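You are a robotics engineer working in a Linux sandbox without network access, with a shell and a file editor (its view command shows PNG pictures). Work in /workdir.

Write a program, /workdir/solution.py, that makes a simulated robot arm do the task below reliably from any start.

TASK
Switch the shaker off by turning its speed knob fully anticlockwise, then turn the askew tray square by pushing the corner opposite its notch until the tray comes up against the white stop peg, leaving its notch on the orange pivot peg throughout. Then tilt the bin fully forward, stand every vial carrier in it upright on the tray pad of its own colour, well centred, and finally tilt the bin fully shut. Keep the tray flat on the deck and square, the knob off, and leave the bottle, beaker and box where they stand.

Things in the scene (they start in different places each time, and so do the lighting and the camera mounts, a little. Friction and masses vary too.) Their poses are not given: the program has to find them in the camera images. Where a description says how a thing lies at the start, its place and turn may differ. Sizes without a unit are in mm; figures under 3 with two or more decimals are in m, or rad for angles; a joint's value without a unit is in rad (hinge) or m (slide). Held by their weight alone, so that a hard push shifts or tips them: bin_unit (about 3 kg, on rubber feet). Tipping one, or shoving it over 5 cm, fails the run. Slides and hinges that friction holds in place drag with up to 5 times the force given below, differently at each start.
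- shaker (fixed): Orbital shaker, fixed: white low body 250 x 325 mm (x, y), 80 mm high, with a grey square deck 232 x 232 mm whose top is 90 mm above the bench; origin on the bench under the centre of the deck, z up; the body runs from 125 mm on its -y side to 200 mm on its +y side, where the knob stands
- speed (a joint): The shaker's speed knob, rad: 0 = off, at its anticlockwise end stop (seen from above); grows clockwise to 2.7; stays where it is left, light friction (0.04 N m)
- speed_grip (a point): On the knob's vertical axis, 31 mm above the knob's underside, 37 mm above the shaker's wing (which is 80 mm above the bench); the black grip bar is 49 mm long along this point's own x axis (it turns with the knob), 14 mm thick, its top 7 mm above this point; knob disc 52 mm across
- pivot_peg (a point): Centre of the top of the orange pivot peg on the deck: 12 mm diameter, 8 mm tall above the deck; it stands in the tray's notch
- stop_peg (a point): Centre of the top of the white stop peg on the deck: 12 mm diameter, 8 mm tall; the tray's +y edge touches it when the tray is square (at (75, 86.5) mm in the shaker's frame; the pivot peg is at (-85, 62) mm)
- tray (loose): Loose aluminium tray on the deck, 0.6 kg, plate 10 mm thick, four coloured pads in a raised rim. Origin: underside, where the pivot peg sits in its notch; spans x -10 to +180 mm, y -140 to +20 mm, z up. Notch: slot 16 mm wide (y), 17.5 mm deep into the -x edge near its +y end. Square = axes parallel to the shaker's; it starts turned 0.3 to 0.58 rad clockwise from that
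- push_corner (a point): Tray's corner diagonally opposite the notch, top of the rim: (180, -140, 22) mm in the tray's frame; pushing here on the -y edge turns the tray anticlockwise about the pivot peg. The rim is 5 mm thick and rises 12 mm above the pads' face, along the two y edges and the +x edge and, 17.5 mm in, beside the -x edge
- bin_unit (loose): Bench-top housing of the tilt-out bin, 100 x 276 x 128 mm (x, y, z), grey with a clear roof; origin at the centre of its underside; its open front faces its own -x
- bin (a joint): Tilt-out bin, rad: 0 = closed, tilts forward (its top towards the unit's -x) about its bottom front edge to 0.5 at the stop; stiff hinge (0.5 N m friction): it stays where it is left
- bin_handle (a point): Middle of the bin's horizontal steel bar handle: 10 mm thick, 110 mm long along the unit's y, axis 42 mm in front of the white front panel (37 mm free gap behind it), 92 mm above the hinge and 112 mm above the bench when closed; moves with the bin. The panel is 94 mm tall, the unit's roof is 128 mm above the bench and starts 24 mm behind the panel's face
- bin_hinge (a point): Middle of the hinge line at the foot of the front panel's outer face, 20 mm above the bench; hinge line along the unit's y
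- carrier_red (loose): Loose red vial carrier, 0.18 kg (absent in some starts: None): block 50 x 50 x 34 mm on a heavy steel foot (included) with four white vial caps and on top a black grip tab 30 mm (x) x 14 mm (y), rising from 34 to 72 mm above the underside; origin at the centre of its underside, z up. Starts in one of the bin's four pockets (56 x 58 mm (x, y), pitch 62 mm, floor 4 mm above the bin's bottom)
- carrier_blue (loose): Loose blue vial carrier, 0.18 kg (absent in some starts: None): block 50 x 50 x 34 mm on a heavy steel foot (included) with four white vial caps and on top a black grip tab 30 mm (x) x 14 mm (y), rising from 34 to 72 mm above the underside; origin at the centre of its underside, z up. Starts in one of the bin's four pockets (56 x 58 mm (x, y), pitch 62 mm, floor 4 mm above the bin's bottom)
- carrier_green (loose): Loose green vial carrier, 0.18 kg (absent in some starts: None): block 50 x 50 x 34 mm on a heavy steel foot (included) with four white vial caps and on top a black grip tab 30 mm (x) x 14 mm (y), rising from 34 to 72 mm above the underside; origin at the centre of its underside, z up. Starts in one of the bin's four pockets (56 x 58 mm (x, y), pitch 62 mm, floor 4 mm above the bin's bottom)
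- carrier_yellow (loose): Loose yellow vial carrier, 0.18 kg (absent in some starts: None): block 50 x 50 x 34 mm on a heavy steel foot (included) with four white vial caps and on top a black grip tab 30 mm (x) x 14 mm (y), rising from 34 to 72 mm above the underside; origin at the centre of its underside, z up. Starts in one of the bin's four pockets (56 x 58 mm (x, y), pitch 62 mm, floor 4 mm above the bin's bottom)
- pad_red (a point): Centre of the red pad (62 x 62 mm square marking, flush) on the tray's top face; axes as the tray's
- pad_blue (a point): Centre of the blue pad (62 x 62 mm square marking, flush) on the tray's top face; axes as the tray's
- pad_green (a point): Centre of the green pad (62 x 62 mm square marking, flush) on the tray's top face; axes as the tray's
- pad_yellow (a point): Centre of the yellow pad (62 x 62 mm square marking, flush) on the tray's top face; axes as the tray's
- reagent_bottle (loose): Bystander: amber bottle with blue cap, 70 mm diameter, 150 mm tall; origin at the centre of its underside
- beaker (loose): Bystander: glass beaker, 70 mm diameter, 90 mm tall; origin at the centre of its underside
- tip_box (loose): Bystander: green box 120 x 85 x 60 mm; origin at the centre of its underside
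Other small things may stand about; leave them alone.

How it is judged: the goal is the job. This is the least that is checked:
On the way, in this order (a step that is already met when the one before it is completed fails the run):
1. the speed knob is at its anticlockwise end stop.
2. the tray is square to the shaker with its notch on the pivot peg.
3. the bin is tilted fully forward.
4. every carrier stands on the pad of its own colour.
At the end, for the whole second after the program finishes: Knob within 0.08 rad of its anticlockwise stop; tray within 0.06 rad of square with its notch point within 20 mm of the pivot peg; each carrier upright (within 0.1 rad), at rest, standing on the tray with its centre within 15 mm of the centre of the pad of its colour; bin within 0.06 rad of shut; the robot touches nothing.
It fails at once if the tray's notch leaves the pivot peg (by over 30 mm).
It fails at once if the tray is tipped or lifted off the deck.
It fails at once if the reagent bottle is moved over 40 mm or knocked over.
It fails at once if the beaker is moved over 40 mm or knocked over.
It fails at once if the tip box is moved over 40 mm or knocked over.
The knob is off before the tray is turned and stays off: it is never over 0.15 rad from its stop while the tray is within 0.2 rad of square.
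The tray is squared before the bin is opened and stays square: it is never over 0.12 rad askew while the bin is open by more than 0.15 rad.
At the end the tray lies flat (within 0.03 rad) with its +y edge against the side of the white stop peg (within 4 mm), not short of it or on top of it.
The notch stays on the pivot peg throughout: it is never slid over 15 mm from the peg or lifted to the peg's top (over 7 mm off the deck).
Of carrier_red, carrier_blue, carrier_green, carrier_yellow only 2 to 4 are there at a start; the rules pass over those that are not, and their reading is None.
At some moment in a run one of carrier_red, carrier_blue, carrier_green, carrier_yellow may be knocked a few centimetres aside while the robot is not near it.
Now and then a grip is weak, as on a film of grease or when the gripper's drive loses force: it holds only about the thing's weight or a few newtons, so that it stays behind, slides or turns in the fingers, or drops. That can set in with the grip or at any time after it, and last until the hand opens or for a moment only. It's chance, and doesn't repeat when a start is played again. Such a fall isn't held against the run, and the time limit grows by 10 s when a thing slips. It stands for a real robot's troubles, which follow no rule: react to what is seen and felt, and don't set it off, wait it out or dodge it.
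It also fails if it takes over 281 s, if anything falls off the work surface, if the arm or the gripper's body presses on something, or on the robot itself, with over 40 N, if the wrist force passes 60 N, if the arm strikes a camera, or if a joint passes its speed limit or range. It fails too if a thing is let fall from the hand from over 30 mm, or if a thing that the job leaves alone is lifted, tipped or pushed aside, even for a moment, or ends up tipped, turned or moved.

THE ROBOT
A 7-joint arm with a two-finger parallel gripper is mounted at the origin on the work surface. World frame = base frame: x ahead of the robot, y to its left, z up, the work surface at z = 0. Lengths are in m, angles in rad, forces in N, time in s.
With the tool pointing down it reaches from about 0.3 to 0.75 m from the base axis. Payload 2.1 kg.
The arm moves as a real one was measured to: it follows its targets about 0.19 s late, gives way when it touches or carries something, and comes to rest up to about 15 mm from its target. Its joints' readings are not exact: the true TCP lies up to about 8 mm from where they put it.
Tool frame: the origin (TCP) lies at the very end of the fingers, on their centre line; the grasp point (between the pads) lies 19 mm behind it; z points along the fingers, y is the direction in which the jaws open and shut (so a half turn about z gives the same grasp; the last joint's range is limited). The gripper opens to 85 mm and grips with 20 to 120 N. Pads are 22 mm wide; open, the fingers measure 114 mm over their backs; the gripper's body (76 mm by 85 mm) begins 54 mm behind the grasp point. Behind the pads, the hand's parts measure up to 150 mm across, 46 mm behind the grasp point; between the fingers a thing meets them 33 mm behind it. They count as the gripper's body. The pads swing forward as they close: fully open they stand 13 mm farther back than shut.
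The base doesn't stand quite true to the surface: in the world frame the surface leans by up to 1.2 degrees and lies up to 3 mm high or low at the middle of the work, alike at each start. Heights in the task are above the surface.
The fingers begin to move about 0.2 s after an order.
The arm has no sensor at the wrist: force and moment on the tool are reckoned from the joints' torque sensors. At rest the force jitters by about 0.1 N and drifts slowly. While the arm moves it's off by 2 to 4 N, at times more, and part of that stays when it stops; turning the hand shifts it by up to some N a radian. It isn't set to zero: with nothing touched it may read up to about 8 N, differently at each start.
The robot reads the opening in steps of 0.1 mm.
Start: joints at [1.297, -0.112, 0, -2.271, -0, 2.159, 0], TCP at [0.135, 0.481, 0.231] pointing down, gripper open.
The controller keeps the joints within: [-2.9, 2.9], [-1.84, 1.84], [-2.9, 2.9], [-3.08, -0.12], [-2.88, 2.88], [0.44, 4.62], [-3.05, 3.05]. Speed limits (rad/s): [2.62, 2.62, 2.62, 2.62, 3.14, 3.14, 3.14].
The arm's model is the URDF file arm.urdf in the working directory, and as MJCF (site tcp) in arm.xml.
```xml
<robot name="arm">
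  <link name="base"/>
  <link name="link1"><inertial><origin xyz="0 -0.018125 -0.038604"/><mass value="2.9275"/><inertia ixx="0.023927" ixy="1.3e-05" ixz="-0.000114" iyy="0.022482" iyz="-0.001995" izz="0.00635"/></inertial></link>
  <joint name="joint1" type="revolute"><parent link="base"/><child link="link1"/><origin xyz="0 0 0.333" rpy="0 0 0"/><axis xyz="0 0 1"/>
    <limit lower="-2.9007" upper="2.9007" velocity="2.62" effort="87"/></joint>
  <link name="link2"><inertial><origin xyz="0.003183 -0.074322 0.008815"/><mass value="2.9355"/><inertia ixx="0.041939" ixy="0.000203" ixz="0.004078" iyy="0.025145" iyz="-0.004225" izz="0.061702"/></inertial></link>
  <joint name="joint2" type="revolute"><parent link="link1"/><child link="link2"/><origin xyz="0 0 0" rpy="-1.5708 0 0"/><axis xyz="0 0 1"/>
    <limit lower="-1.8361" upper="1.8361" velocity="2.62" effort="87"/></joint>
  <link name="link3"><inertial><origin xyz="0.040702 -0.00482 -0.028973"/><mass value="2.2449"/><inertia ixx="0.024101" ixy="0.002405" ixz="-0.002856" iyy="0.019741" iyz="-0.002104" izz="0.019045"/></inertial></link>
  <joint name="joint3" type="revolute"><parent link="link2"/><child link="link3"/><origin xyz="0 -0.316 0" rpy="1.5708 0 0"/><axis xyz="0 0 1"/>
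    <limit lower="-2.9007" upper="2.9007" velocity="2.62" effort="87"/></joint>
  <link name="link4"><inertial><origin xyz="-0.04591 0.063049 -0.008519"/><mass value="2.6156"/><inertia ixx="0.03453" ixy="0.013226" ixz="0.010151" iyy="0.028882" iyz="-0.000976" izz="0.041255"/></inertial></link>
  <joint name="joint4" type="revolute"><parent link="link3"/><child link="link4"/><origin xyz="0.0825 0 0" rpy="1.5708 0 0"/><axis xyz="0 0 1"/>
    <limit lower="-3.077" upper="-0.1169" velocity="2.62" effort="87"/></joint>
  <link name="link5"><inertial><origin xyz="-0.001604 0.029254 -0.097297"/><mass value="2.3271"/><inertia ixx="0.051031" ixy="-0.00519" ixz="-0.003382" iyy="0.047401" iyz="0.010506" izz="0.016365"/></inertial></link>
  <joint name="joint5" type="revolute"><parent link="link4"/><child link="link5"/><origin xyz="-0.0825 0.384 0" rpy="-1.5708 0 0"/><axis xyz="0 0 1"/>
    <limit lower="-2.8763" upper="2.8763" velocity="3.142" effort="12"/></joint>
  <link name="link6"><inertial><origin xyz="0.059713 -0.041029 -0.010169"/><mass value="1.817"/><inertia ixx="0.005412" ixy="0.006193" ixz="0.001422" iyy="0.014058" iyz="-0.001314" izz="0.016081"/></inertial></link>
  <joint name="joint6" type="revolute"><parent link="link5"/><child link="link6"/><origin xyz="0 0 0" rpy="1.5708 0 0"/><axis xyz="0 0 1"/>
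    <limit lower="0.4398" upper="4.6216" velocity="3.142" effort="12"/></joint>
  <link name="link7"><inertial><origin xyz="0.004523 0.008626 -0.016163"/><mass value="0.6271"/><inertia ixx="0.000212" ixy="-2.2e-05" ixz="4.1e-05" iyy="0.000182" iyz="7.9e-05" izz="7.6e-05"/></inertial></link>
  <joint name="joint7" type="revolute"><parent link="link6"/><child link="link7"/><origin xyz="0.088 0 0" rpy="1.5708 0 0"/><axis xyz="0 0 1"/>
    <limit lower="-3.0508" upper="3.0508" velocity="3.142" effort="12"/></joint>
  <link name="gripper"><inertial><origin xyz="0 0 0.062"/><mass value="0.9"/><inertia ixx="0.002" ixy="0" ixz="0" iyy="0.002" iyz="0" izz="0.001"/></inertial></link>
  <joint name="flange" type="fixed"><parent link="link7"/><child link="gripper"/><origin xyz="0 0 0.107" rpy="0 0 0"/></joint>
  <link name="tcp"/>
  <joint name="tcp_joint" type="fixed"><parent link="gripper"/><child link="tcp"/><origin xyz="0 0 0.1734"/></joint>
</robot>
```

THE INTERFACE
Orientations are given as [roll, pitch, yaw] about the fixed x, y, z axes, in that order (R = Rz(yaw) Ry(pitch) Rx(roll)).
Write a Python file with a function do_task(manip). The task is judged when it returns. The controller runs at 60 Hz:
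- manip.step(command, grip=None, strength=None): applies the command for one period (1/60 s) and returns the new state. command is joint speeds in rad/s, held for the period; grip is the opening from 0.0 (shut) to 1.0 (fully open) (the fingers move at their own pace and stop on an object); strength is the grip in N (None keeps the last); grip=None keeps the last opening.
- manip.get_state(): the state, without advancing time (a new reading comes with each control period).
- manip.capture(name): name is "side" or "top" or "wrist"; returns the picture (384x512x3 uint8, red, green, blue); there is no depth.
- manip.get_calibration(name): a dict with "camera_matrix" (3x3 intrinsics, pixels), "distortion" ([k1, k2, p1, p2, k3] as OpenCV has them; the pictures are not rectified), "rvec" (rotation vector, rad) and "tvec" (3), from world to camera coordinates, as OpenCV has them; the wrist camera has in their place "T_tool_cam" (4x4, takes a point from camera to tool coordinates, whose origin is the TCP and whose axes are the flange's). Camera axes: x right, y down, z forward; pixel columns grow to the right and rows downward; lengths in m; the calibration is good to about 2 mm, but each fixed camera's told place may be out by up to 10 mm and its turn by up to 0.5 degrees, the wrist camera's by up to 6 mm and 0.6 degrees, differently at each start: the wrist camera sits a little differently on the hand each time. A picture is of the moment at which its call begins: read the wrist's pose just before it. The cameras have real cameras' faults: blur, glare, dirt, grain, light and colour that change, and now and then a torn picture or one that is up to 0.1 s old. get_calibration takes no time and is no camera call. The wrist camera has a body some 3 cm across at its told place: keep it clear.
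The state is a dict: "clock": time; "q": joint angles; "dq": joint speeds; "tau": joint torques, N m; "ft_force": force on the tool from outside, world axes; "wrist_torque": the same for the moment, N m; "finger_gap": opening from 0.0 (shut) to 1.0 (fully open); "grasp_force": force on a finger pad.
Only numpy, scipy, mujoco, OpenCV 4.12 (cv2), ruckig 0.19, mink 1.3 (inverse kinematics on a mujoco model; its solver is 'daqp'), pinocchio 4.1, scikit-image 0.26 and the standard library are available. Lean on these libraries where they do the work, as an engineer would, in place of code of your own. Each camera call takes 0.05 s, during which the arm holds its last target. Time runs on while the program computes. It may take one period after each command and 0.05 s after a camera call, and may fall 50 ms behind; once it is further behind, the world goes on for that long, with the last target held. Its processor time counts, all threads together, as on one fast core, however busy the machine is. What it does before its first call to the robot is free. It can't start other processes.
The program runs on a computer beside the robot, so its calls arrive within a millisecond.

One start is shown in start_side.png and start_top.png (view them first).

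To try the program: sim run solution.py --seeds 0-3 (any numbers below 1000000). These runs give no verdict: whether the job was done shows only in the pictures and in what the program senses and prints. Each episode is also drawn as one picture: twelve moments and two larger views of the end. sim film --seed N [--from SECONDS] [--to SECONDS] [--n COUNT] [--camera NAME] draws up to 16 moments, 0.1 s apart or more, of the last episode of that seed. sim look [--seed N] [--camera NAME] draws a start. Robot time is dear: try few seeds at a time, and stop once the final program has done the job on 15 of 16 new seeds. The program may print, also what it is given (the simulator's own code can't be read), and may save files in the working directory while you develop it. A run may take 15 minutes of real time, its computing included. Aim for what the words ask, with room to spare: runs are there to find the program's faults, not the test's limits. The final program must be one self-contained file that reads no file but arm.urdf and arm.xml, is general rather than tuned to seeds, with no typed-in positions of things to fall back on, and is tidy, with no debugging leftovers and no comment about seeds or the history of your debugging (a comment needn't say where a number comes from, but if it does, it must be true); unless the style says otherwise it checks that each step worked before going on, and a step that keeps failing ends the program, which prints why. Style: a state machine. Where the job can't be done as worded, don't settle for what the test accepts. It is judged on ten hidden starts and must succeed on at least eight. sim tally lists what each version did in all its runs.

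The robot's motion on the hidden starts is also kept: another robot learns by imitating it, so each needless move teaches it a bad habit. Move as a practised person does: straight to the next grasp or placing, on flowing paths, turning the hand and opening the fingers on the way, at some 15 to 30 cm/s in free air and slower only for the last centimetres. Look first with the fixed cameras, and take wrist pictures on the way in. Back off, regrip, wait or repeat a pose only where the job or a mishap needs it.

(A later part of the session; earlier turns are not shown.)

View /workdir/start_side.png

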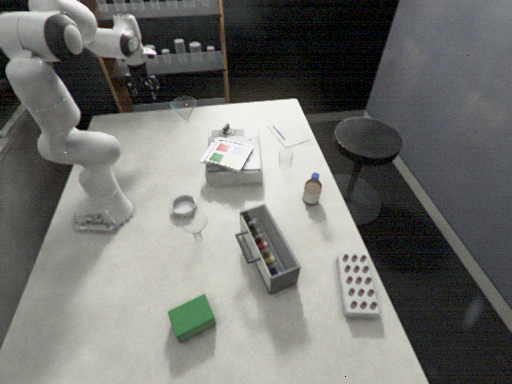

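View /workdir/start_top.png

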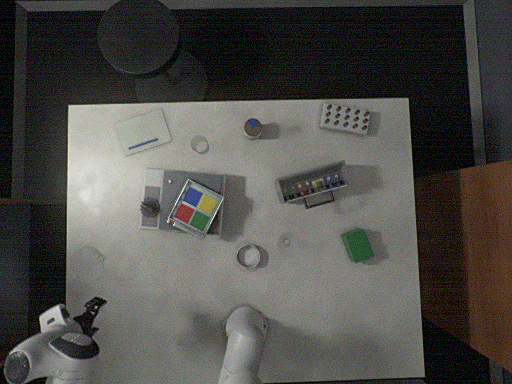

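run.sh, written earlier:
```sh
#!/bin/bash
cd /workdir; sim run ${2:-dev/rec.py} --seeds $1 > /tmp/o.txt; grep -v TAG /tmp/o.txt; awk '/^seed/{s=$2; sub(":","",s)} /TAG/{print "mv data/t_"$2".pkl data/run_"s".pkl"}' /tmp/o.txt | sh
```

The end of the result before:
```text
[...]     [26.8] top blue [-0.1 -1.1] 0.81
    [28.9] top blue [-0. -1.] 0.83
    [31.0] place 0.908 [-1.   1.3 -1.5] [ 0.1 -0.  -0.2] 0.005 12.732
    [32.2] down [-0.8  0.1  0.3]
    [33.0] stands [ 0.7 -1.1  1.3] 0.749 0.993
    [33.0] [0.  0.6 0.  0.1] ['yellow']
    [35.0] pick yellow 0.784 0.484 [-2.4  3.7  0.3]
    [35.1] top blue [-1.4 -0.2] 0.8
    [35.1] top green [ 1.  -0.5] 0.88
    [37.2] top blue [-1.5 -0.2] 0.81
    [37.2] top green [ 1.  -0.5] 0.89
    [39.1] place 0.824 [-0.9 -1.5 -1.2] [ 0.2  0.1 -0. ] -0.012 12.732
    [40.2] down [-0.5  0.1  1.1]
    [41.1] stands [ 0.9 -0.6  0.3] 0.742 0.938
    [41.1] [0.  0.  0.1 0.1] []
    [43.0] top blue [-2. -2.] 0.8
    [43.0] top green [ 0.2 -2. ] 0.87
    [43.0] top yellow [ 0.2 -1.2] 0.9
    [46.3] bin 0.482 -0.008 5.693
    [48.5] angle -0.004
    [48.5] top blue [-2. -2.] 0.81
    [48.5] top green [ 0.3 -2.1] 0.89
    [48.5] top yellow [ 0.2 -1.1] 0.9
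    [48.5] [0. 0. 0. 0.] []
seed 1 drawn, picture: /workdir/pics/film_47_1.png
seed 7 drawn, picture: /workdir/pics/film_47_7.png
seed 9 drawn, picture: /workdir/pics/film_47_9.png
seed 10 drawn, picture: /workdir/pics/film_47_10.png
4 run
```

```bash
cd /workdir && python -c "
import sys; sys.path.insert(0,'dev')
from show import *
o=[]
for s,T in ((1,[(46.7,47.1),(51.9,52.4)]),(9,[(48.4,48.9)])):
  d=load(s)
  for a,b in T:
    o+=[shown(d,i,k=1.25) for i,p in enumerate(d['pics']) if a<p.t<b][-2:]
grid(o,3)
"
```

View /tmp/a.png

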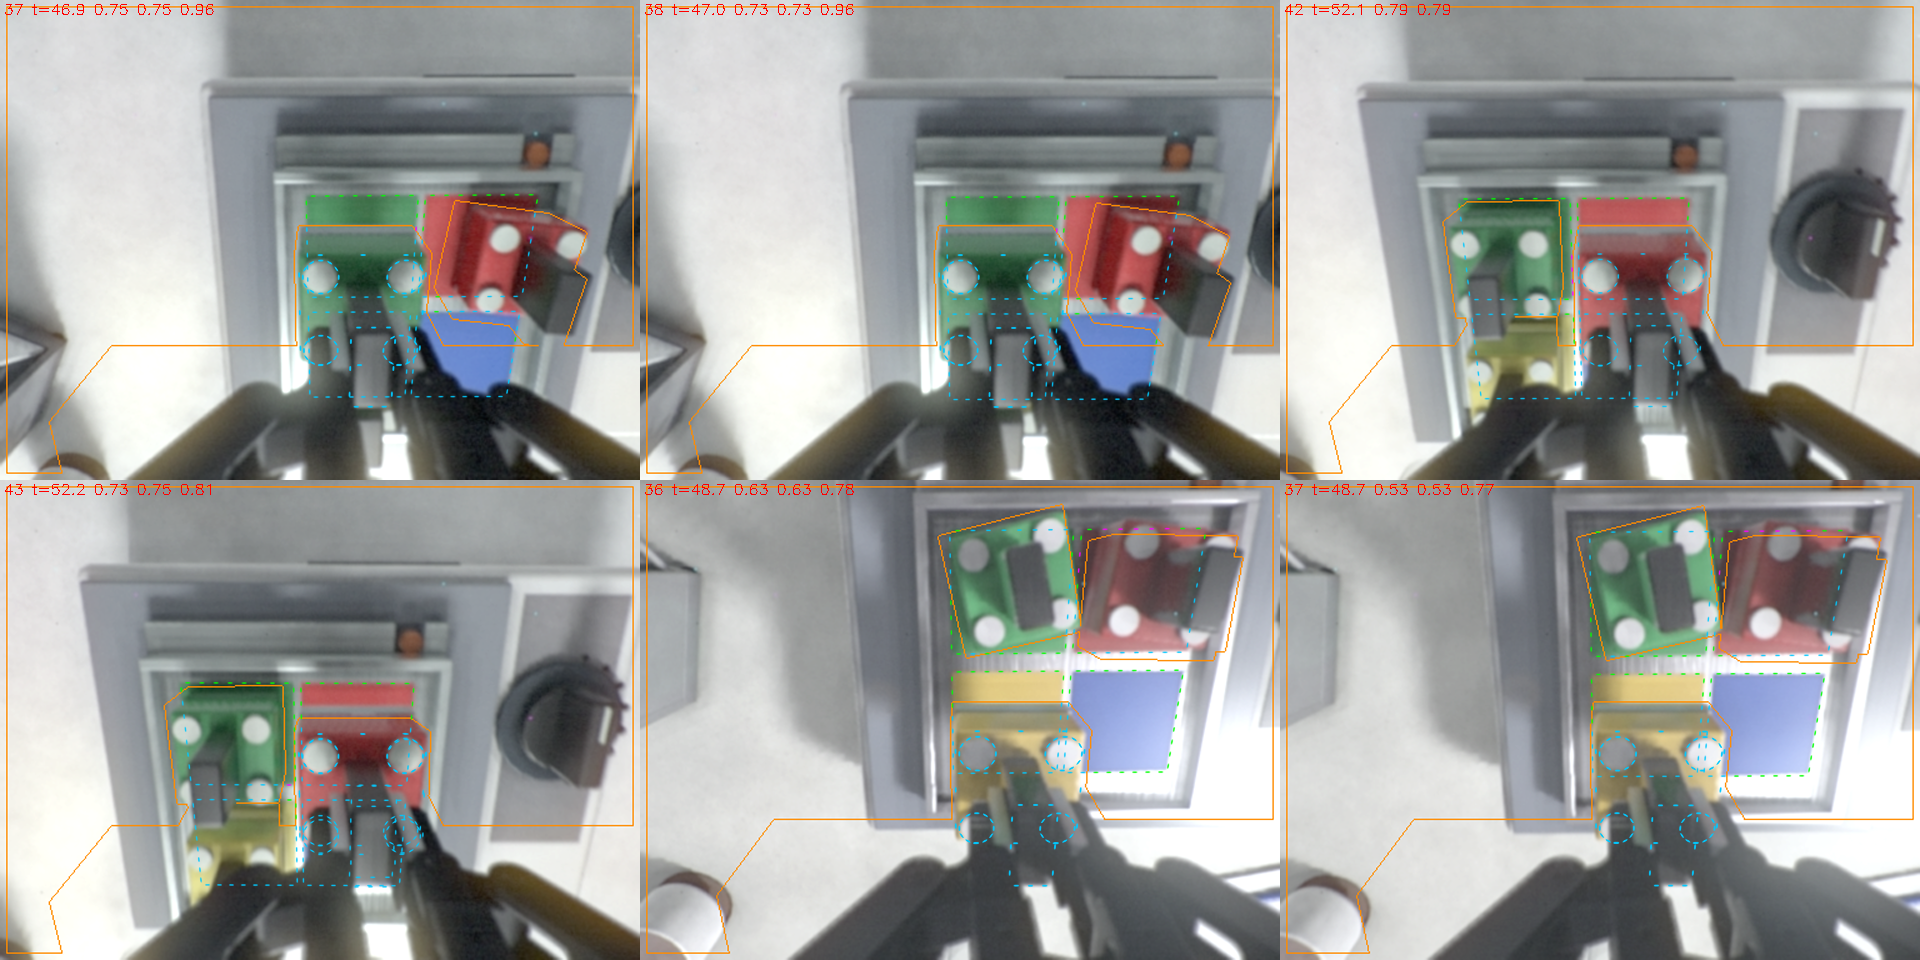

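```bash
cd /workdir && python -c "
import sys; sys.path.insert(0,'dev')
from show import *
o=[]
for s in (1,7,9,10):
  d=load(s); seen=set()
  for f in d['fits']:
    if f[1]=='measure_held' and f[0]<70:
      p=d['pics'][f[0]]
      if any(abs(p.t-t)<2 for t in seen): continue
      seen.add(p.t)
      A=CARRIER['red'][:,:3]; B=f[4][:,:3]; R=Rotation.align_vectors(B-B.mean(0),A-A.mean(0))[0].as_matrix(); T=np.eye(4); T[:3,:3]=R; T[:3,3]=B.mean(0)-R@A.mean(0)
      im=show(p,None,(215,150,375,350),2.4,mask=False)
      for z in (0,10,20,34):
        for y in (-24,24): cv2.circle(im,((p.project(apply(T,np.array([-25,y,z])/1e3))-[215,150]+.5)*2.4).astype(int),2,(255,0,255),-1)
      o.append(im)
grid(o[:15],5)
"
```

View /tmp/a.png

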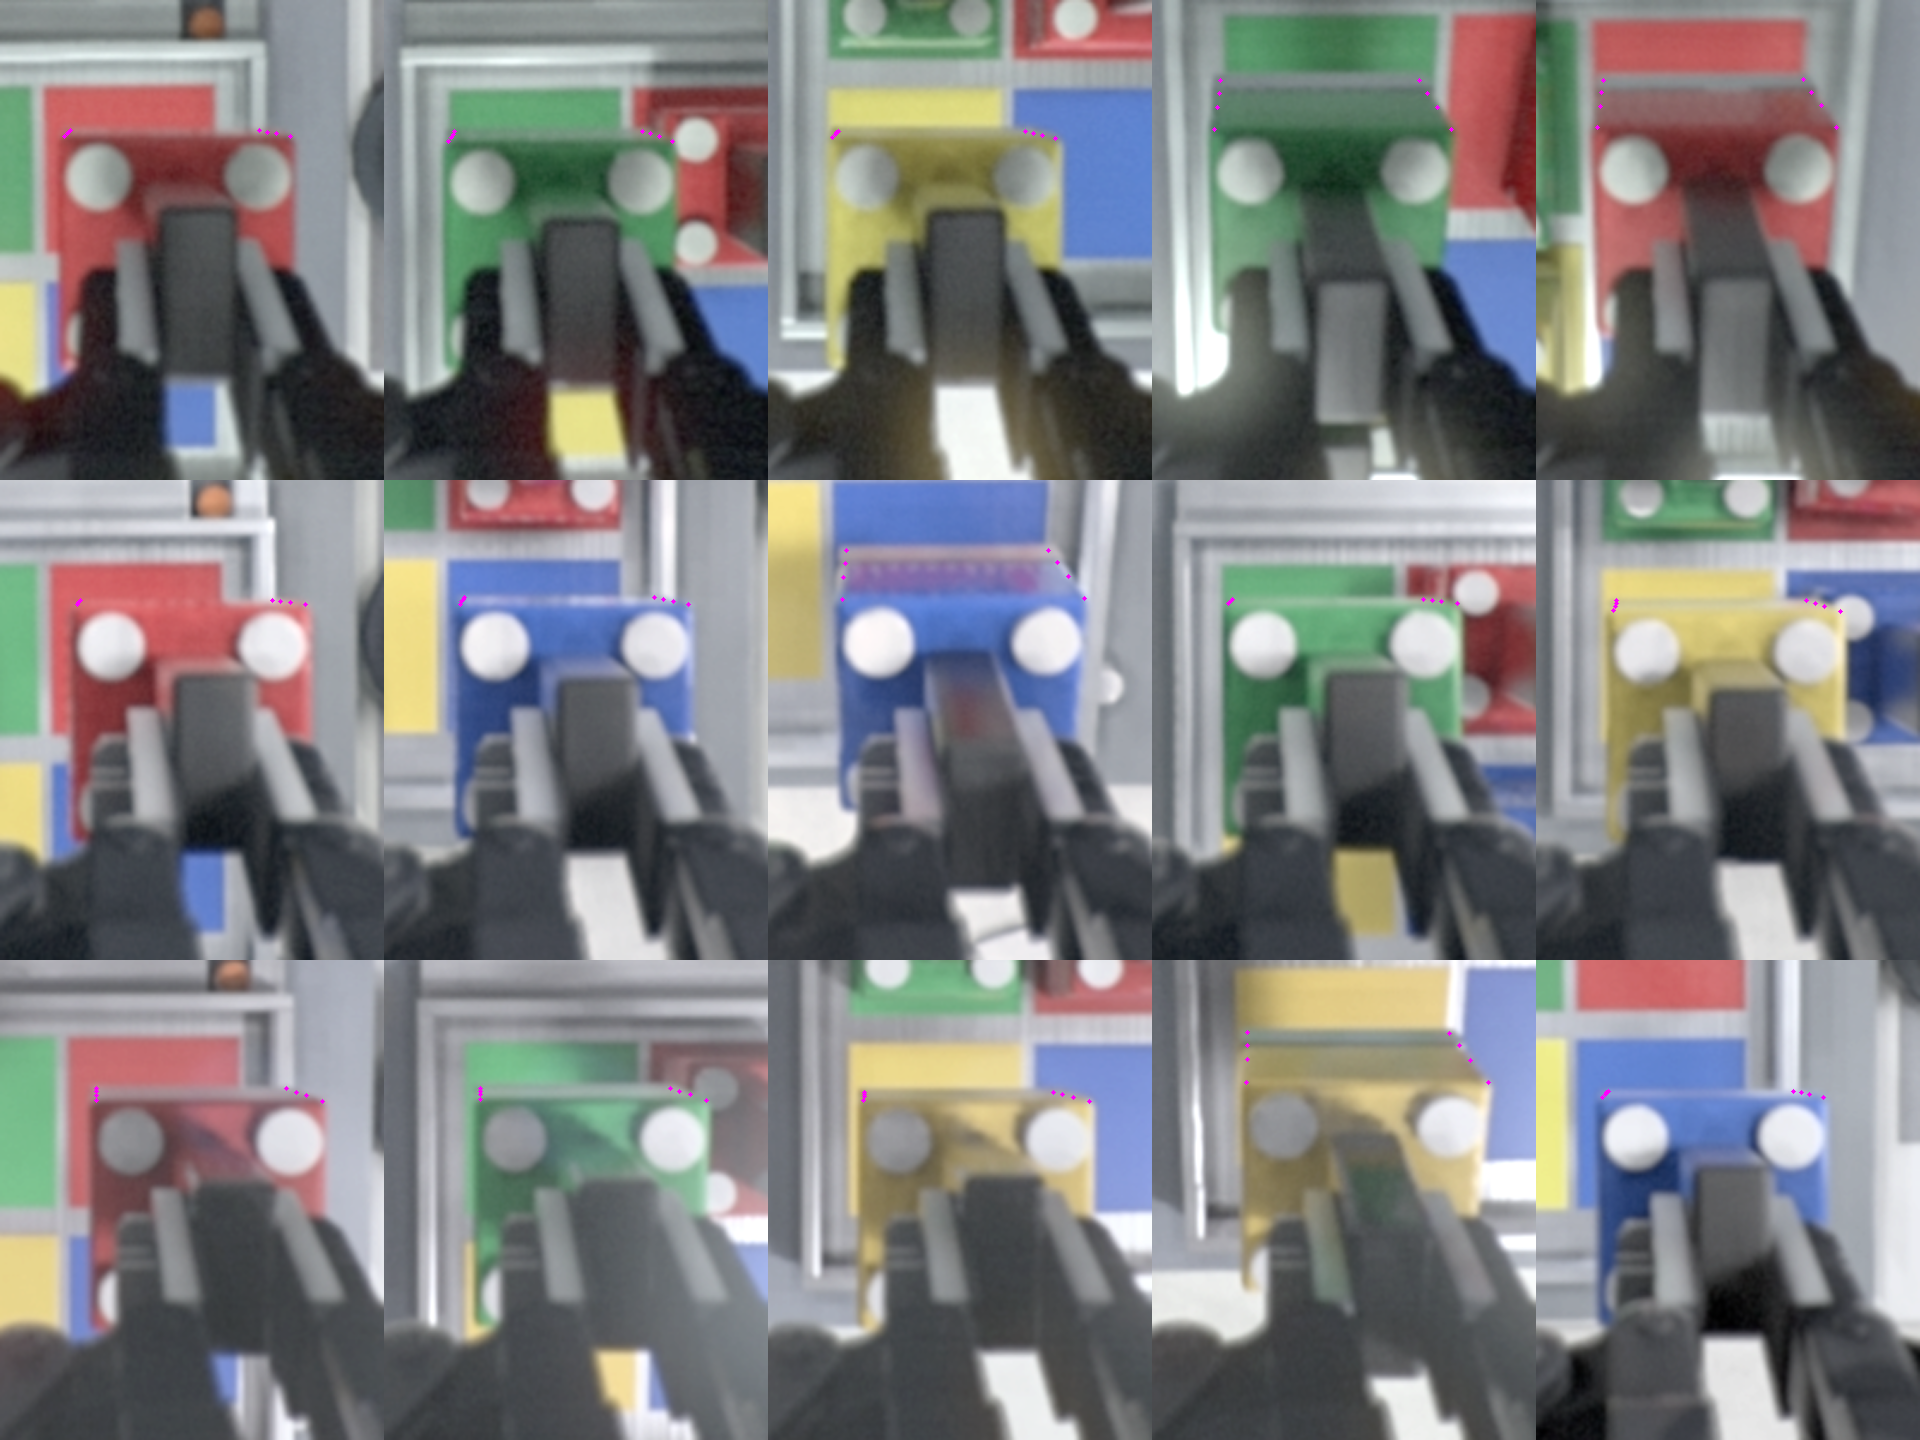

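```bash
cd /workdir && cat > /tmp/e.py <<'E'
import sys; sys.path.insert(0,'/workdir/dev')
from ed import *
rep('''TAB = at(z=49) ''','''# What the wrist camera sees of a carrier in the fingers: two caps, the foot's edge, the tab's far end.
CARRIED = {c: np.vstack([*[circle(-16.5, y, 36, 7, CAP_LOOK[c], 12) for y in (-16.5, 16.5)],
                         line((-25, 20, 0), (-25, -20, 0), -TINT[c], 8),
                         line((15, -4, 72), (15, 4, 72), DARK, 8)]) for c in PAD}
TAB = at(z=49) ''')
rep('''        self.clear = np.zeros(rgb.shape[:2], np.uint8)
        self.clear[5:-5, 5:-5] = 1
''','''        self.unhide()
''')
rep('''    def hide(self, T''','''    def unhide(self):
        self.clear = np.zeros(self.rgb.shape[:2], np.uint8)
        self.clear[5:-5, 5:-5] = 1

    def hide(self, T''')
between('''    def measure_held''','''    def carry''','''    def measure_held(self, pic, hand):
        """The carrier in the fingers, where it may have slid down or turned."""
        outline, spread = CARRIED[self.colour], (5, 1, 5, 0.01, 0.1, 0.01)
        pic.unhide()
        fitted = fit_frame(pic, hand @ self.held, outline, spread, search=9)
        if fitted[1] < 0.75:
            slips = [hand @ at(x, 0, 12 - slide, pitch=turn) @ at(z=-12) @ self.held
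                     for x in (-5, 0, 5) for slide in (0, 5, 10, 15, 20) for turn in np.arange(-0.6, 0.65, 0.1)]
            slipped = fit_frame(pic, best_of(pic, lambda T: moved(T, outline), slips, 3.0), outline, spread)
            if slipped[1] > fitted[1] + 0.1:
                fitted = slipped
        hide_hand(pic, hand, self.arm.gap)
        return fitted

''')
rep('''the carriers that are out of the bin: colour -> frame''','''the carriers that are out of the bin: colour -> frame, relative to the tray''')
between('''    def pad(self''','''    def to_do''','''    def pad(self, colour):
        return self.tray @ ON_TRAY[colour]

    def astray(self, colour):
        return np.linalg.norm((ON_TRAY[colour] - self.standing[colour])[:3, 3]) > 0.007

    def blocked(self, colour):
        """Whether another carrier stands in the way on this colour's pad."""
        for other, carrier in self.standing.items():
            relative = np.linalg.inv(ON_TRAY[colour]) @ carrier
            if other != colour and (abs(relative[:2, 3]) < 0.029 + 0.025 * abs(relative[:2, :2]).sum(1)).all():
                return True
        return False

    def watch_tray(self):
        """See from the top camera, while the arm is at the bin, whether a carrier has been knocked."""
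        pic = None
        for colour, carrier in list(self.standing.items()):
            pic = pic or self.top.shoot()
            expected = self.tray_from_top @ carrier
            found, quality = fit_flat(pic, expected, CARRIER[colour])
            if quality < 0.7:
                pic = self.top.shoot()
                found, quality = fit_flat(pic, search_carrier(pic, colour, expected, 70), CARRIER[colour])
            if quality<.75 or np.linalg.norm((found-expected)[:3,3])>.003: print('top', colour, (np.linalg.inv(expected) @ found)[:2, 3] * 1000, round(quality, 2))
            if quality > 0.6:
                self.standing[colour] = np.linalg.inv(self.tray_from_top) @ found
            else:
                self.lost[colour] = (self.tray @ self.standing.pop(colour))[:3, 3]

''')
rep('''PADS = np.vstack([rectangle(x - 31''','''ON_TRAY = {c: at(x, y, 10) for c, (x, y) in PAD.items()}
PADS = np.vstack([rectangle(x - 31''')
rep('''        guess = self.standing[colour]
''','''        guess = self.tray @ self.standing.pop(colour)
''')
between('''            self.lost[colour] = self.standing.pop(colour)[:3, 3]
            return self.retry(self.choose, f"the {colour} carrier cannot be made out")''','''    def take''','''            self.lost[colour] = guess[:3, 3]
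            return self.retry(self.choose, f"the {colour} carrier cannot be made out")
        carrier, self.source = seen[0], None
        print('stray', colour, seen[1], (np.linalg.inv(self.pad(colour)) @ carrier)[:3, 3] * 1000, yaw_of(carrier), np.arccos(carrier[2, 2]))
        if not self.take(carrier, TAB, self.clearance(carrier) + 1000 * (self.pad(colour) - carrier)[2, 3]):
            self.standing[colour] = np.linalg.inv(self.tray) @ carrier
            return self.retry(self.choose, f"the {colour} carrier cannot be gripped")
        return self.carry

''')
rep('''        self.standing[colour] = carrier
        return self.choose''','''        self.standing[colour] = np.linalg.inv(self.tray) @ carrier
        return self.choose''')
rep('''        for other in [carrier, *self.standing.values()]:
            hide_carrier(pic, other)
        outline = moved(np.linalg.inv(at(*PAD[self.colour], 10)), PADS)''','''        hide_carrier(pic, carrier)
        for other in self.standing.values():
            hide_carrier(pic, self.tray @ other)
        outline = moved(np.linalg.inv(ON_TRAY[self.colour]), PADS)''')
rep('''pad @ np.linalg.inv(at(*PAD[colour], 10)), held''','''pad @ np.linalg.inv(ON_TRAY[colour]), held''')
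rep('''        self.standing[colour] = pad @ np.linalg.inv(seen_pad) @ carrier if min(seen, quality) > 0.6 else pad
''','''        self.standing[colour] = ON_TRAY[colour] @ (np.linalg.inv(seen_pad) @ carrier if min(seen, quality) > 0.6 else np.eye(4))
''')
save()
E
python /tmp/e.py; python -c "
import sys; sys.path.insert(0,'dev')
from show import *
import types
for s in (1,7,9,10):
  d=load(s); seen=set(); J=Job.__new__(Job); J.arm=types.SimpleNamespace(gap=12.7)
  for f in d['fits']:
    if f[1]=='measure_held' and f[0]<70 and f[0] not in seen:
      p=d['pics'][f[0]]; seen.add(f[0])
      J.colour=[c for c in PAD if np.allclose(CARRIER[c][:,6:],f[4][:,6:])][0]
      A=CARRIER['red'][:,:3]; B=f[4][:,:3]; R=Rotation.align_vectors(B-B.mean(0),A-A.mean(0))[0].as_matrix(); T=np.eye(4); T[:3,:3]=R; T[:3,3]=B.mean(0)-R@A.mean(0)
      T=T@np.linalg.inv(frame(f[2][:3],*f[2][3:]))
      h=p.pose@np.linalg.inv(d['mount']); J.held=np.linalg.inv(h)@T
      t=time.process_time(); c,q=J.measure_held(p,h); t=time.process_time()-t; r=np.linalg.inv(T)@c
      out='%d %.1f %-6s q%.2f %s %.3f t%.3f'%(s,p.t,J.colour,q,r[:3,3]*1e3,r[0,2],t)
      for dz,tr in ((12,0),(0,.35),(8,-.2)):
        J.held=at(z=12)@np.linalg.inv(at(0,0,12-dz,pitch=tr))@np.linalg.inv(h)@T
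        t=time.process_time(); c2,q=J.measure_held(p,h); t=time.process_time()-t; r=np.linalg.inv(c)@c2; out+=' | q%.2f %.1f t%.3f'%(q,np.linalg.norm(r[:3,3])*1e3,t)
      print(out)
"
```

```text
1 21.8 red    q0.68 [-0.209  0.334 -2.488] -0.023 t0.013 | q0.75 5.7 t0.003 | q0.68 1.0 t0.012 | q0.68 0.4 t0.012
1 21.9 red    q0.66 [-0.263  0.317 -2.662] -0.023 t0.012 | q0.76 5.9 t0.003 | q0.69 0.9 t0.012 | q0.71 0.5 t0.012
1 30.4 green  q0.89 [-1.472  0.193 -2.507] 0.027 t0.003 | q0.76 3.9 t0.003 | q0.84 1.7 t0.012 | q0.89 0.3 t0.012
1 30.5 green  q0.94 [-1.382  0.111 -2.171] 0.023 t0.003 | q0.77 3.6 t0.003 | q0.87 1.7 t0.012 | q0.94 0.3 t0.012
1 38.5 yellow q0.84 [-0.841  0.062 -3.198] 0.015 t0.003 | q0.76 4.0 t0.003 | q0.85 1.9 t0.012 | q0.82 0.3 t0.012
1 38.5 yellow q0.87 [-0.813  0.075 -3.198] 0.014 t0.003 | q0.87 0.5 t0.012 | q0.87 2.0 t0.012 | q0.87 0.3 t0.012
1 46.9 green  q0.72 [-2.301 -0.053 -1.017] 0.054 t0.012 | q0.60 12.7 t0.012 | q0.58 4.7 t0.012 | q0.50 14.2 t0.012
1 47.0 green  q0.70 [-2.735 -0.104  0.24 ] 0.054 t0.013 | q0.70 1.0 t0.012 | q0.47 17.7 t0.012 | q0.70 1.0 t0.012
1 52.1 red    q0.82 [-1.49  -0.053 -2.07 ] 0.031 t0.003 | q0.82 0.1 t0.012 | q0.82 0.0 t0.012 | q0.82 0.1 t0.012
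1 52.2 red    q0.93 [-2.063 -0.141 -0.05 ] 0.033 t0.003 | q0.97 0.9 t0.003 | q0.93 0.1 t0.012 | q0.93 0.2 t0.012
7 22.9 red    q0.78 [-0.525  0.302  1.566] -0.028 t0.003 | q0.67 5.1 t0.012 | q0.75 0.7 t0.012 | q0.75 3.3 t0.012
7 22.9 red    q0.78 [-0.524  0.318  1.721] -0.029 t0.003 | q0.75 2.7 t0.012 | q0.75 0.7 t0.012 | q0.75 3.1 t0.012
7 32.1 blue   q0.90 [-1.406  0.214 -1.007] 0.014 t0.003 | q0.87 0.4 t0.012 | q0.90 0.1 t0.012 | q0.87 0.3 t0.012
7 32.2 blue   q0.81 [-1.272  0.25  -1.822] 0.009 t0.003 | q0.81 0.6 t0.012 | q0.81 0.1 t0.012 | q0.81 0.4 t0.012
7 41.5 blue   q0.88 [-2.33   0.165  0.494] 0.032 t0.003 | q0.88 0.2 t0.012 | q0.88 0.0 t0.012 | q0.88 0.1 t0.012
7 41.6 blue   q0.90 [-2.422  0.078  0.551] 0.034 t0.003 | q0.88 0.2 t0.012 | q0.90 0.1 t0.012 | q0.88 0.1 t0.012
7 49.9 green  q0.77 [-1.109  0.348  0.196] -0.014 t0.003 | q0.80 0.7 t0.012 | q0.65 4.7 t0.012 | q0.79 0.5 t0.012
7 50.0 green  q0.80 [-1.139  0.35   0.122] -0.013 t0.003 | q0.80 0.8 t0.012 | q0.66 4.7 t0.012 | q0.80 0.5 t0.012
7 59.1 yellow q0.77 [-1.912  0.281 -2.154] 0.032 t0.003 | q0.77 0.5 t0.012 | q0.77 0.1 t0.012 | q0.77 0.3 t0.012
7 59.1 yellow q0.80 [-1.846  0.278 -2.309] 0.030 t0.003 | q0.78 0.4 t0.012 | q0.80 0.0 t0.012 | q0.80 0.3 t0.012
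9 22.2 red    q0.93 [-0.012  0.449 -2.249] 0.027 t0.003 | q0.81 2.8 t0.003 | q0.88 1.0 t0.013 | q0.91 0.4 t0.012
9 22.3 red    q0.94 [ 0.006  0.42  -2.4  ] 0.027 t0.003 | q0.81 2.8 t0.003 | q0.91 0.9 t0.013 | q0.94 0.4 t0.013
9 31.5 green  q0.82 [ 0.178  0.524 -3.273] 0.029 t0.003 | q0.72 1.1 t0.012 | q0.74 2.2 t0.012 | q0.71 1.5 t0.012
9 31.5 green  q0.78 [ 0.199  0.541 -3.236] 0.027 t0.003 | q0.72 1.0 t0.012 | q0.78 2.1 t0.013 | q0.72 1.4 t0.013
9 39.7 yellow q0.85 [ 1.052  0.291 -3.123] 0.017 t0.003 | q0.82 0.4 t0.013 | q0.85 1.0 t0.012 | q0.80 1.1 t0.012
9 39.8 yellow q0.82 [ 1.083  0.312 -2.295] 0.010 t0.003 | q0.82 0.6 t0.012 | q0.84 1.1 t0.012 | q0.82 0.9 t0.012
9 48.7 yellow q0.75 [-0.945  0.196 -0.167] 0.043 t0.012 | q0.72 3.5 t0.013 | q0.75 1.1 t0.013 | q0.76 1.5 t0.013
9 48.7 yellow q0.77 [-0.916  0.173 -0.576] 0.048 t0.003 | q0.77 0.3 t0.013 | q0.77 0.8 t0.013 | q0.75 0.6 t0.012
10 21.9 blue   q0.88 [ 0.15   0.23  -1.238] -0.009 t0.004 | q0.91 0.6 t0.013 | q0.78 2.9 t0.012 | q0.90 0.4 t0.013
10 22.0 blue   q0.90 [ 0.183  0.216 -1.038] -0.010 t0.003 | q0.88 0.6 t0.012 | q0.78 2.7 t0.013 | q0.88 0.4 t0.012
10 30.9 green  q0.93 [-0.692  0.072 -2.366] 0.024 t0.003 | q0.80 3.2 t0.003 | q0.85 2.4 t0.013 | q0.95 0.4 t0.013
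10 31.0 green  q0.92 [-0.66   0.07  -2.527] 0.024 t0.003 | q0.82 2.2 t0.013 | q0.84 2.5 t0.013 | q0.89 0.4 t0.012
10 39.0 yellow q0.85 [-0.476  0.205 -1.889] 0.008 t0.003 | q0.85 0.6 t0.013 | q0.75 2.9 t0.013 | q0.85 0.4 t0.013
10 39.0 yellow q0.85 [-0.376  0.218 -2.508] 0.005 t0.003 | q0.77 0.9 t0.013 | q0.71 3.6 t0.013 | q0.82 0.7 t0.013
```

```bash
cd /workdir && cat > dev/drop.py <<'E'
import sys; sys.path.insert(0,'dev'); sys.path.insert(0,'.')
import rec, numpy as np
WHEN=eval(open('dev/when.txt').read())
def do_task(m):
    def patch(S):
        st=S.Arm.step; t0=[None]; todo=list(WHEN); opened=[None]; ms=m.step; skip=[False]
        class M:
            def __getattr__(s,k): return getattr(m,k)
            def step(s,c,g,f): return ms(c,17/85 if opened[0] is not None and m.get_state()['clock']-opened[0]<.3 else g,f)
        def step(a):
            a.manip=M()
            if not a.carrying: 
                if t0[0] is not None: skip[0]=not skip[0]
                t0[0]=None
            elif t0[0] is None: t0[0]=a.now
            if t0[0] is not None and todo and not skip[0] and a.now-t0[0]>todo[0] and (opened[0] is None or a.state['clock']-opened[0]>2):
                S.print('DROP',todo.pop(0),a.hand[:3,3]*1e3); opened[0]=a.state['clock']
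            st(a)
        S.Arm.step=step
    rec.do_task(m,patch)
E
echo "[0,0.55,1.5,2.2]" > dev/when.txt; dev/run.sh 2,7 dev/drop.py
```

```text
seed 2: ran (71.21 s, 0.53 s of it while the program computed)
  peaks (forces smoothed over 0.04 s; joint_speed as a share of its limit): {'wrist_N': 17.67, 'joint_speed': 0.56}
  printed:
    [5.4] knob 0.031 12.836
    [6.4] speed -0.009 0.721
    [10.4] tray -0.008
    [12.0] askew 0.005 0.82
    [16.0] bin -0.0 0.533 5.693
    [16.8] [0.3 0.4 0.  0.3] ['red', 'blue', 'green']
    [17.9] pick red 0.829 0.529 [-3.   4.5 -1.1]
    [19.3] DROP 0 [ 564.5 -115.5   81.4]
    [19.9] the red carrier slipped from the fingers; trying again
    [19.9] [0.4 0.6 0.  0.3] ['red', 'blue', 'green']
    [20.7] pick red 0.82 0.501 [-2.   4.6 -0.8]
    [25.0] place 0.96 [-1.6 -4.9 -2.9] [ 0.6  0.4 -2. ] 0.015 12.732
    [26.2] down [-0.6  0.  -2.7]
    [27.1] stands [ 1.2 -0.6  1.3] 0.757 0.952
    [27.1] [0.4 0.  0.  0.3] ['blue', 'green']
    [28.9] pick blue 0.77 0.483 [-1.3  3.4 -1.4]
    [30.9] DROP 0.55 [536.2 -65.1 120.5]
    [31.4] the blue carrier slipped from the fingers; trying again
    [31.4] [0.  0.  0.  0.4] ['blue', 'green']
    [32.6] find [0.51, 0.63, 0.57, 0.49, 0.24, 0.11, 0.77] [576.6 -54.7  37.5] 0.485
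    [32.6] [1.  0.  0.  0.4] ['blue', 'green']
    [33.7] pick blue 0.769 0.475 [-1.1  3.6 -1.7]
    [37.8] place 0.9 [-0.4 -1.1 -0.2] [ 0.8  0.7 -1.7] -0.004 12.732
    [39.0] down [-0.6 -0.3 -3.2]
    [39.9] stands [ 1.  -0.7 -0. ] 0.712 0.956
    [39.9] [0.  0.  0.  0.4] ['green']
    [42.4] pick green 0.825 0.499 [-4.4  1.8  0.8]
    [45.2] DROP 1.5 [ 524.8 -154.2  244.6]
    [45.8] the green carrier slipped from the fingers; trying again
    [45.8] [0. 0. 0. 0.] ['green']
    [47.0] find [0.31, 0.39, 0.44, 0.42, 0.24, 0.16, 0.72] [579.1 -57.4  38.7] 0.499
    [47.0] [1. 0. 0. 0.] ['green']
    [48.1] pick green 0.709 0.48 [-1.1  1.1 -1.6]
    [52.0] place 0.743 [-0.7  0.2  0.2] [ 0.4  0.6 -2.2] 0.008 12.732
    [53.2] down [-0.4 -0.1 -3.7]
    [54.1] stands [ 1.2 -1.3  0.6] 0.716 0.807
    [54.1] [0. 0. 0. 0.] []
    [55.9] top red [-0.7  3.6] 0.91
    [56.0] top green [-16.3  16.9] 0.8
    [56.0] [0. 0. 0. 0.] ['green']
    [57.8] stray green 0.701 [-14.2  18.4  -1.1] -0.113 0.032
    [60.3] place 0.711 [-0.5  3.1 -0.3] [-1.9  0.5 -1.5] 0.045 12.836
    [61.4] DROP 2.2 [464.6 187.5 154.1]
    [61.4] down [-0.1  1.5 -2.5]
    [62.5] stands [0.9 0.5 0. ] 0.651 0.78
    [62.5] [0. 0. 0. 0.] []
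    [67.5] bin 0.516 0.037 5.9
    [69.6] angle -0.004
    [69.6] [0. 0. 0. 0.] []
seed 7: ran (52.75 s, 0.67 s of it while the program computed)
  peaks (forces smoothed over 0.04 s; joint_speed as a share of its limit): {'wrist_N': 9.27, 'joint_speed': 0.56}
  printed:
    [6.2] knob 0.019 12.836
    [7.2] speed -0.01 0.812
    [10.5] tray -0.021
    [12.8] askew 0.005 1.0
    [16.8] bin 0.0 0.531 5.797
    [17.6] [0.8 0.1 0.6 0.5] ['red', 'blue', 'yellow']
    [18.7] pick red 0.738 0.474 [-1.   4.4 -0.2]
    [20.1] DROP 0 [ 601.8 -137.5   81.7]
    [20.7] the red carrier slipped from the fingers; trying again
    [20.7] [1.  0.5 0.7 0.6] ['red', 'blue', 'green', 'yellow']
    [21.4] pick red 0.742 0.47 [-1.3  4.2 -0.2]
    [25.7] place 0.775 [-1.7 -6.4 -2.2] [0.1 0.3 1.4] -0.044 12.732
    [27.0] down [-0.1 -0.6 -2.5]
    [27.9] stands [ 1.4 -0.2  1. ] 0.85 1.0
    [27.9] [0.  0.5 0.7 0.6] ['blue', 'green', 'yellow']
    [30.4] pick blue 0.817 0.496 [-3.1  4.   1.3]
    [32.3] DROP 0.55 [ 517.1 -232.1  119.9]
    [32.9] the blue carrier slipped from the fingers; trying again
    [32.9] [0.  0.4 0.  0.5] ['blue', 'green', 'yellow']
    [34.2] find [0.5, 0.57, 0.56, 0.46, 0.28, 0.21, 0.77] [ 548.2 -259.5   37.6] 0.484
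    [34.2] [0.  0.4 1.  0.5] ['blue', 'green', 'yellow']
    [35.2] pick blue 0.817 0.492 [-3.1 -0.3  1.3]
    [39.8] place 0.929 [-0.6 -1.9 -0.7] [-1.5  0.3 -0.3] 0.015 12.732
    [41.1] down [-1.1  0.6 -2.7]
    [41.9] stands [ 1.1  0.  -0. ] 0.725 1.0
    [41.9] [0.  0.3 0.  0.5] ['green', 'yellow']
    [44.2] pick green 0.722 0.472 [-2.2  4.7  0.4]
    [47.1] DROP 1.5 [515.9 -64.5 242.9]
    [47.7] the green carrier slipped from the fingers; trying again
    [47.7] [0.1 0.  0.1 0.5] ['green', 'yellow']
    [48.9] find [0.19, 0.19, 0.17, 0.16, 0.1, 0.14, 0.1] [533.6  66.2   5.8] 0.006
    [48.9] the green carrier is not to be found standing; trying again
    [49.7] find [0.24, 0.22, 0.18, 0.19, 0.12, 0.12, 0.1] [532.   66.8   4.7] 0.008
    [49.7] the green carrier is not to be found standing; trying again
    [50.5] find [0.24, 0.18, 0.19, 0.17, 0.15, 0.12, 0.14] [532.9  66.    3. ] 0.016
    [50.5] the green carrier is not to be found standing; trying again
    [51.3] find [0.23, 0.14, 0.2, 0.18, 0.18, 0.13, 0.16] [533.8  64.   -3.2] 0.019
    [51.3] Stopped: the green carrier is not to be found standing
seed 2 drawn, picture: /workdir/pics/film_49_2.png
seed 7 drawn, picture: /workdir/pics/film_49_7.png
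2 run
```

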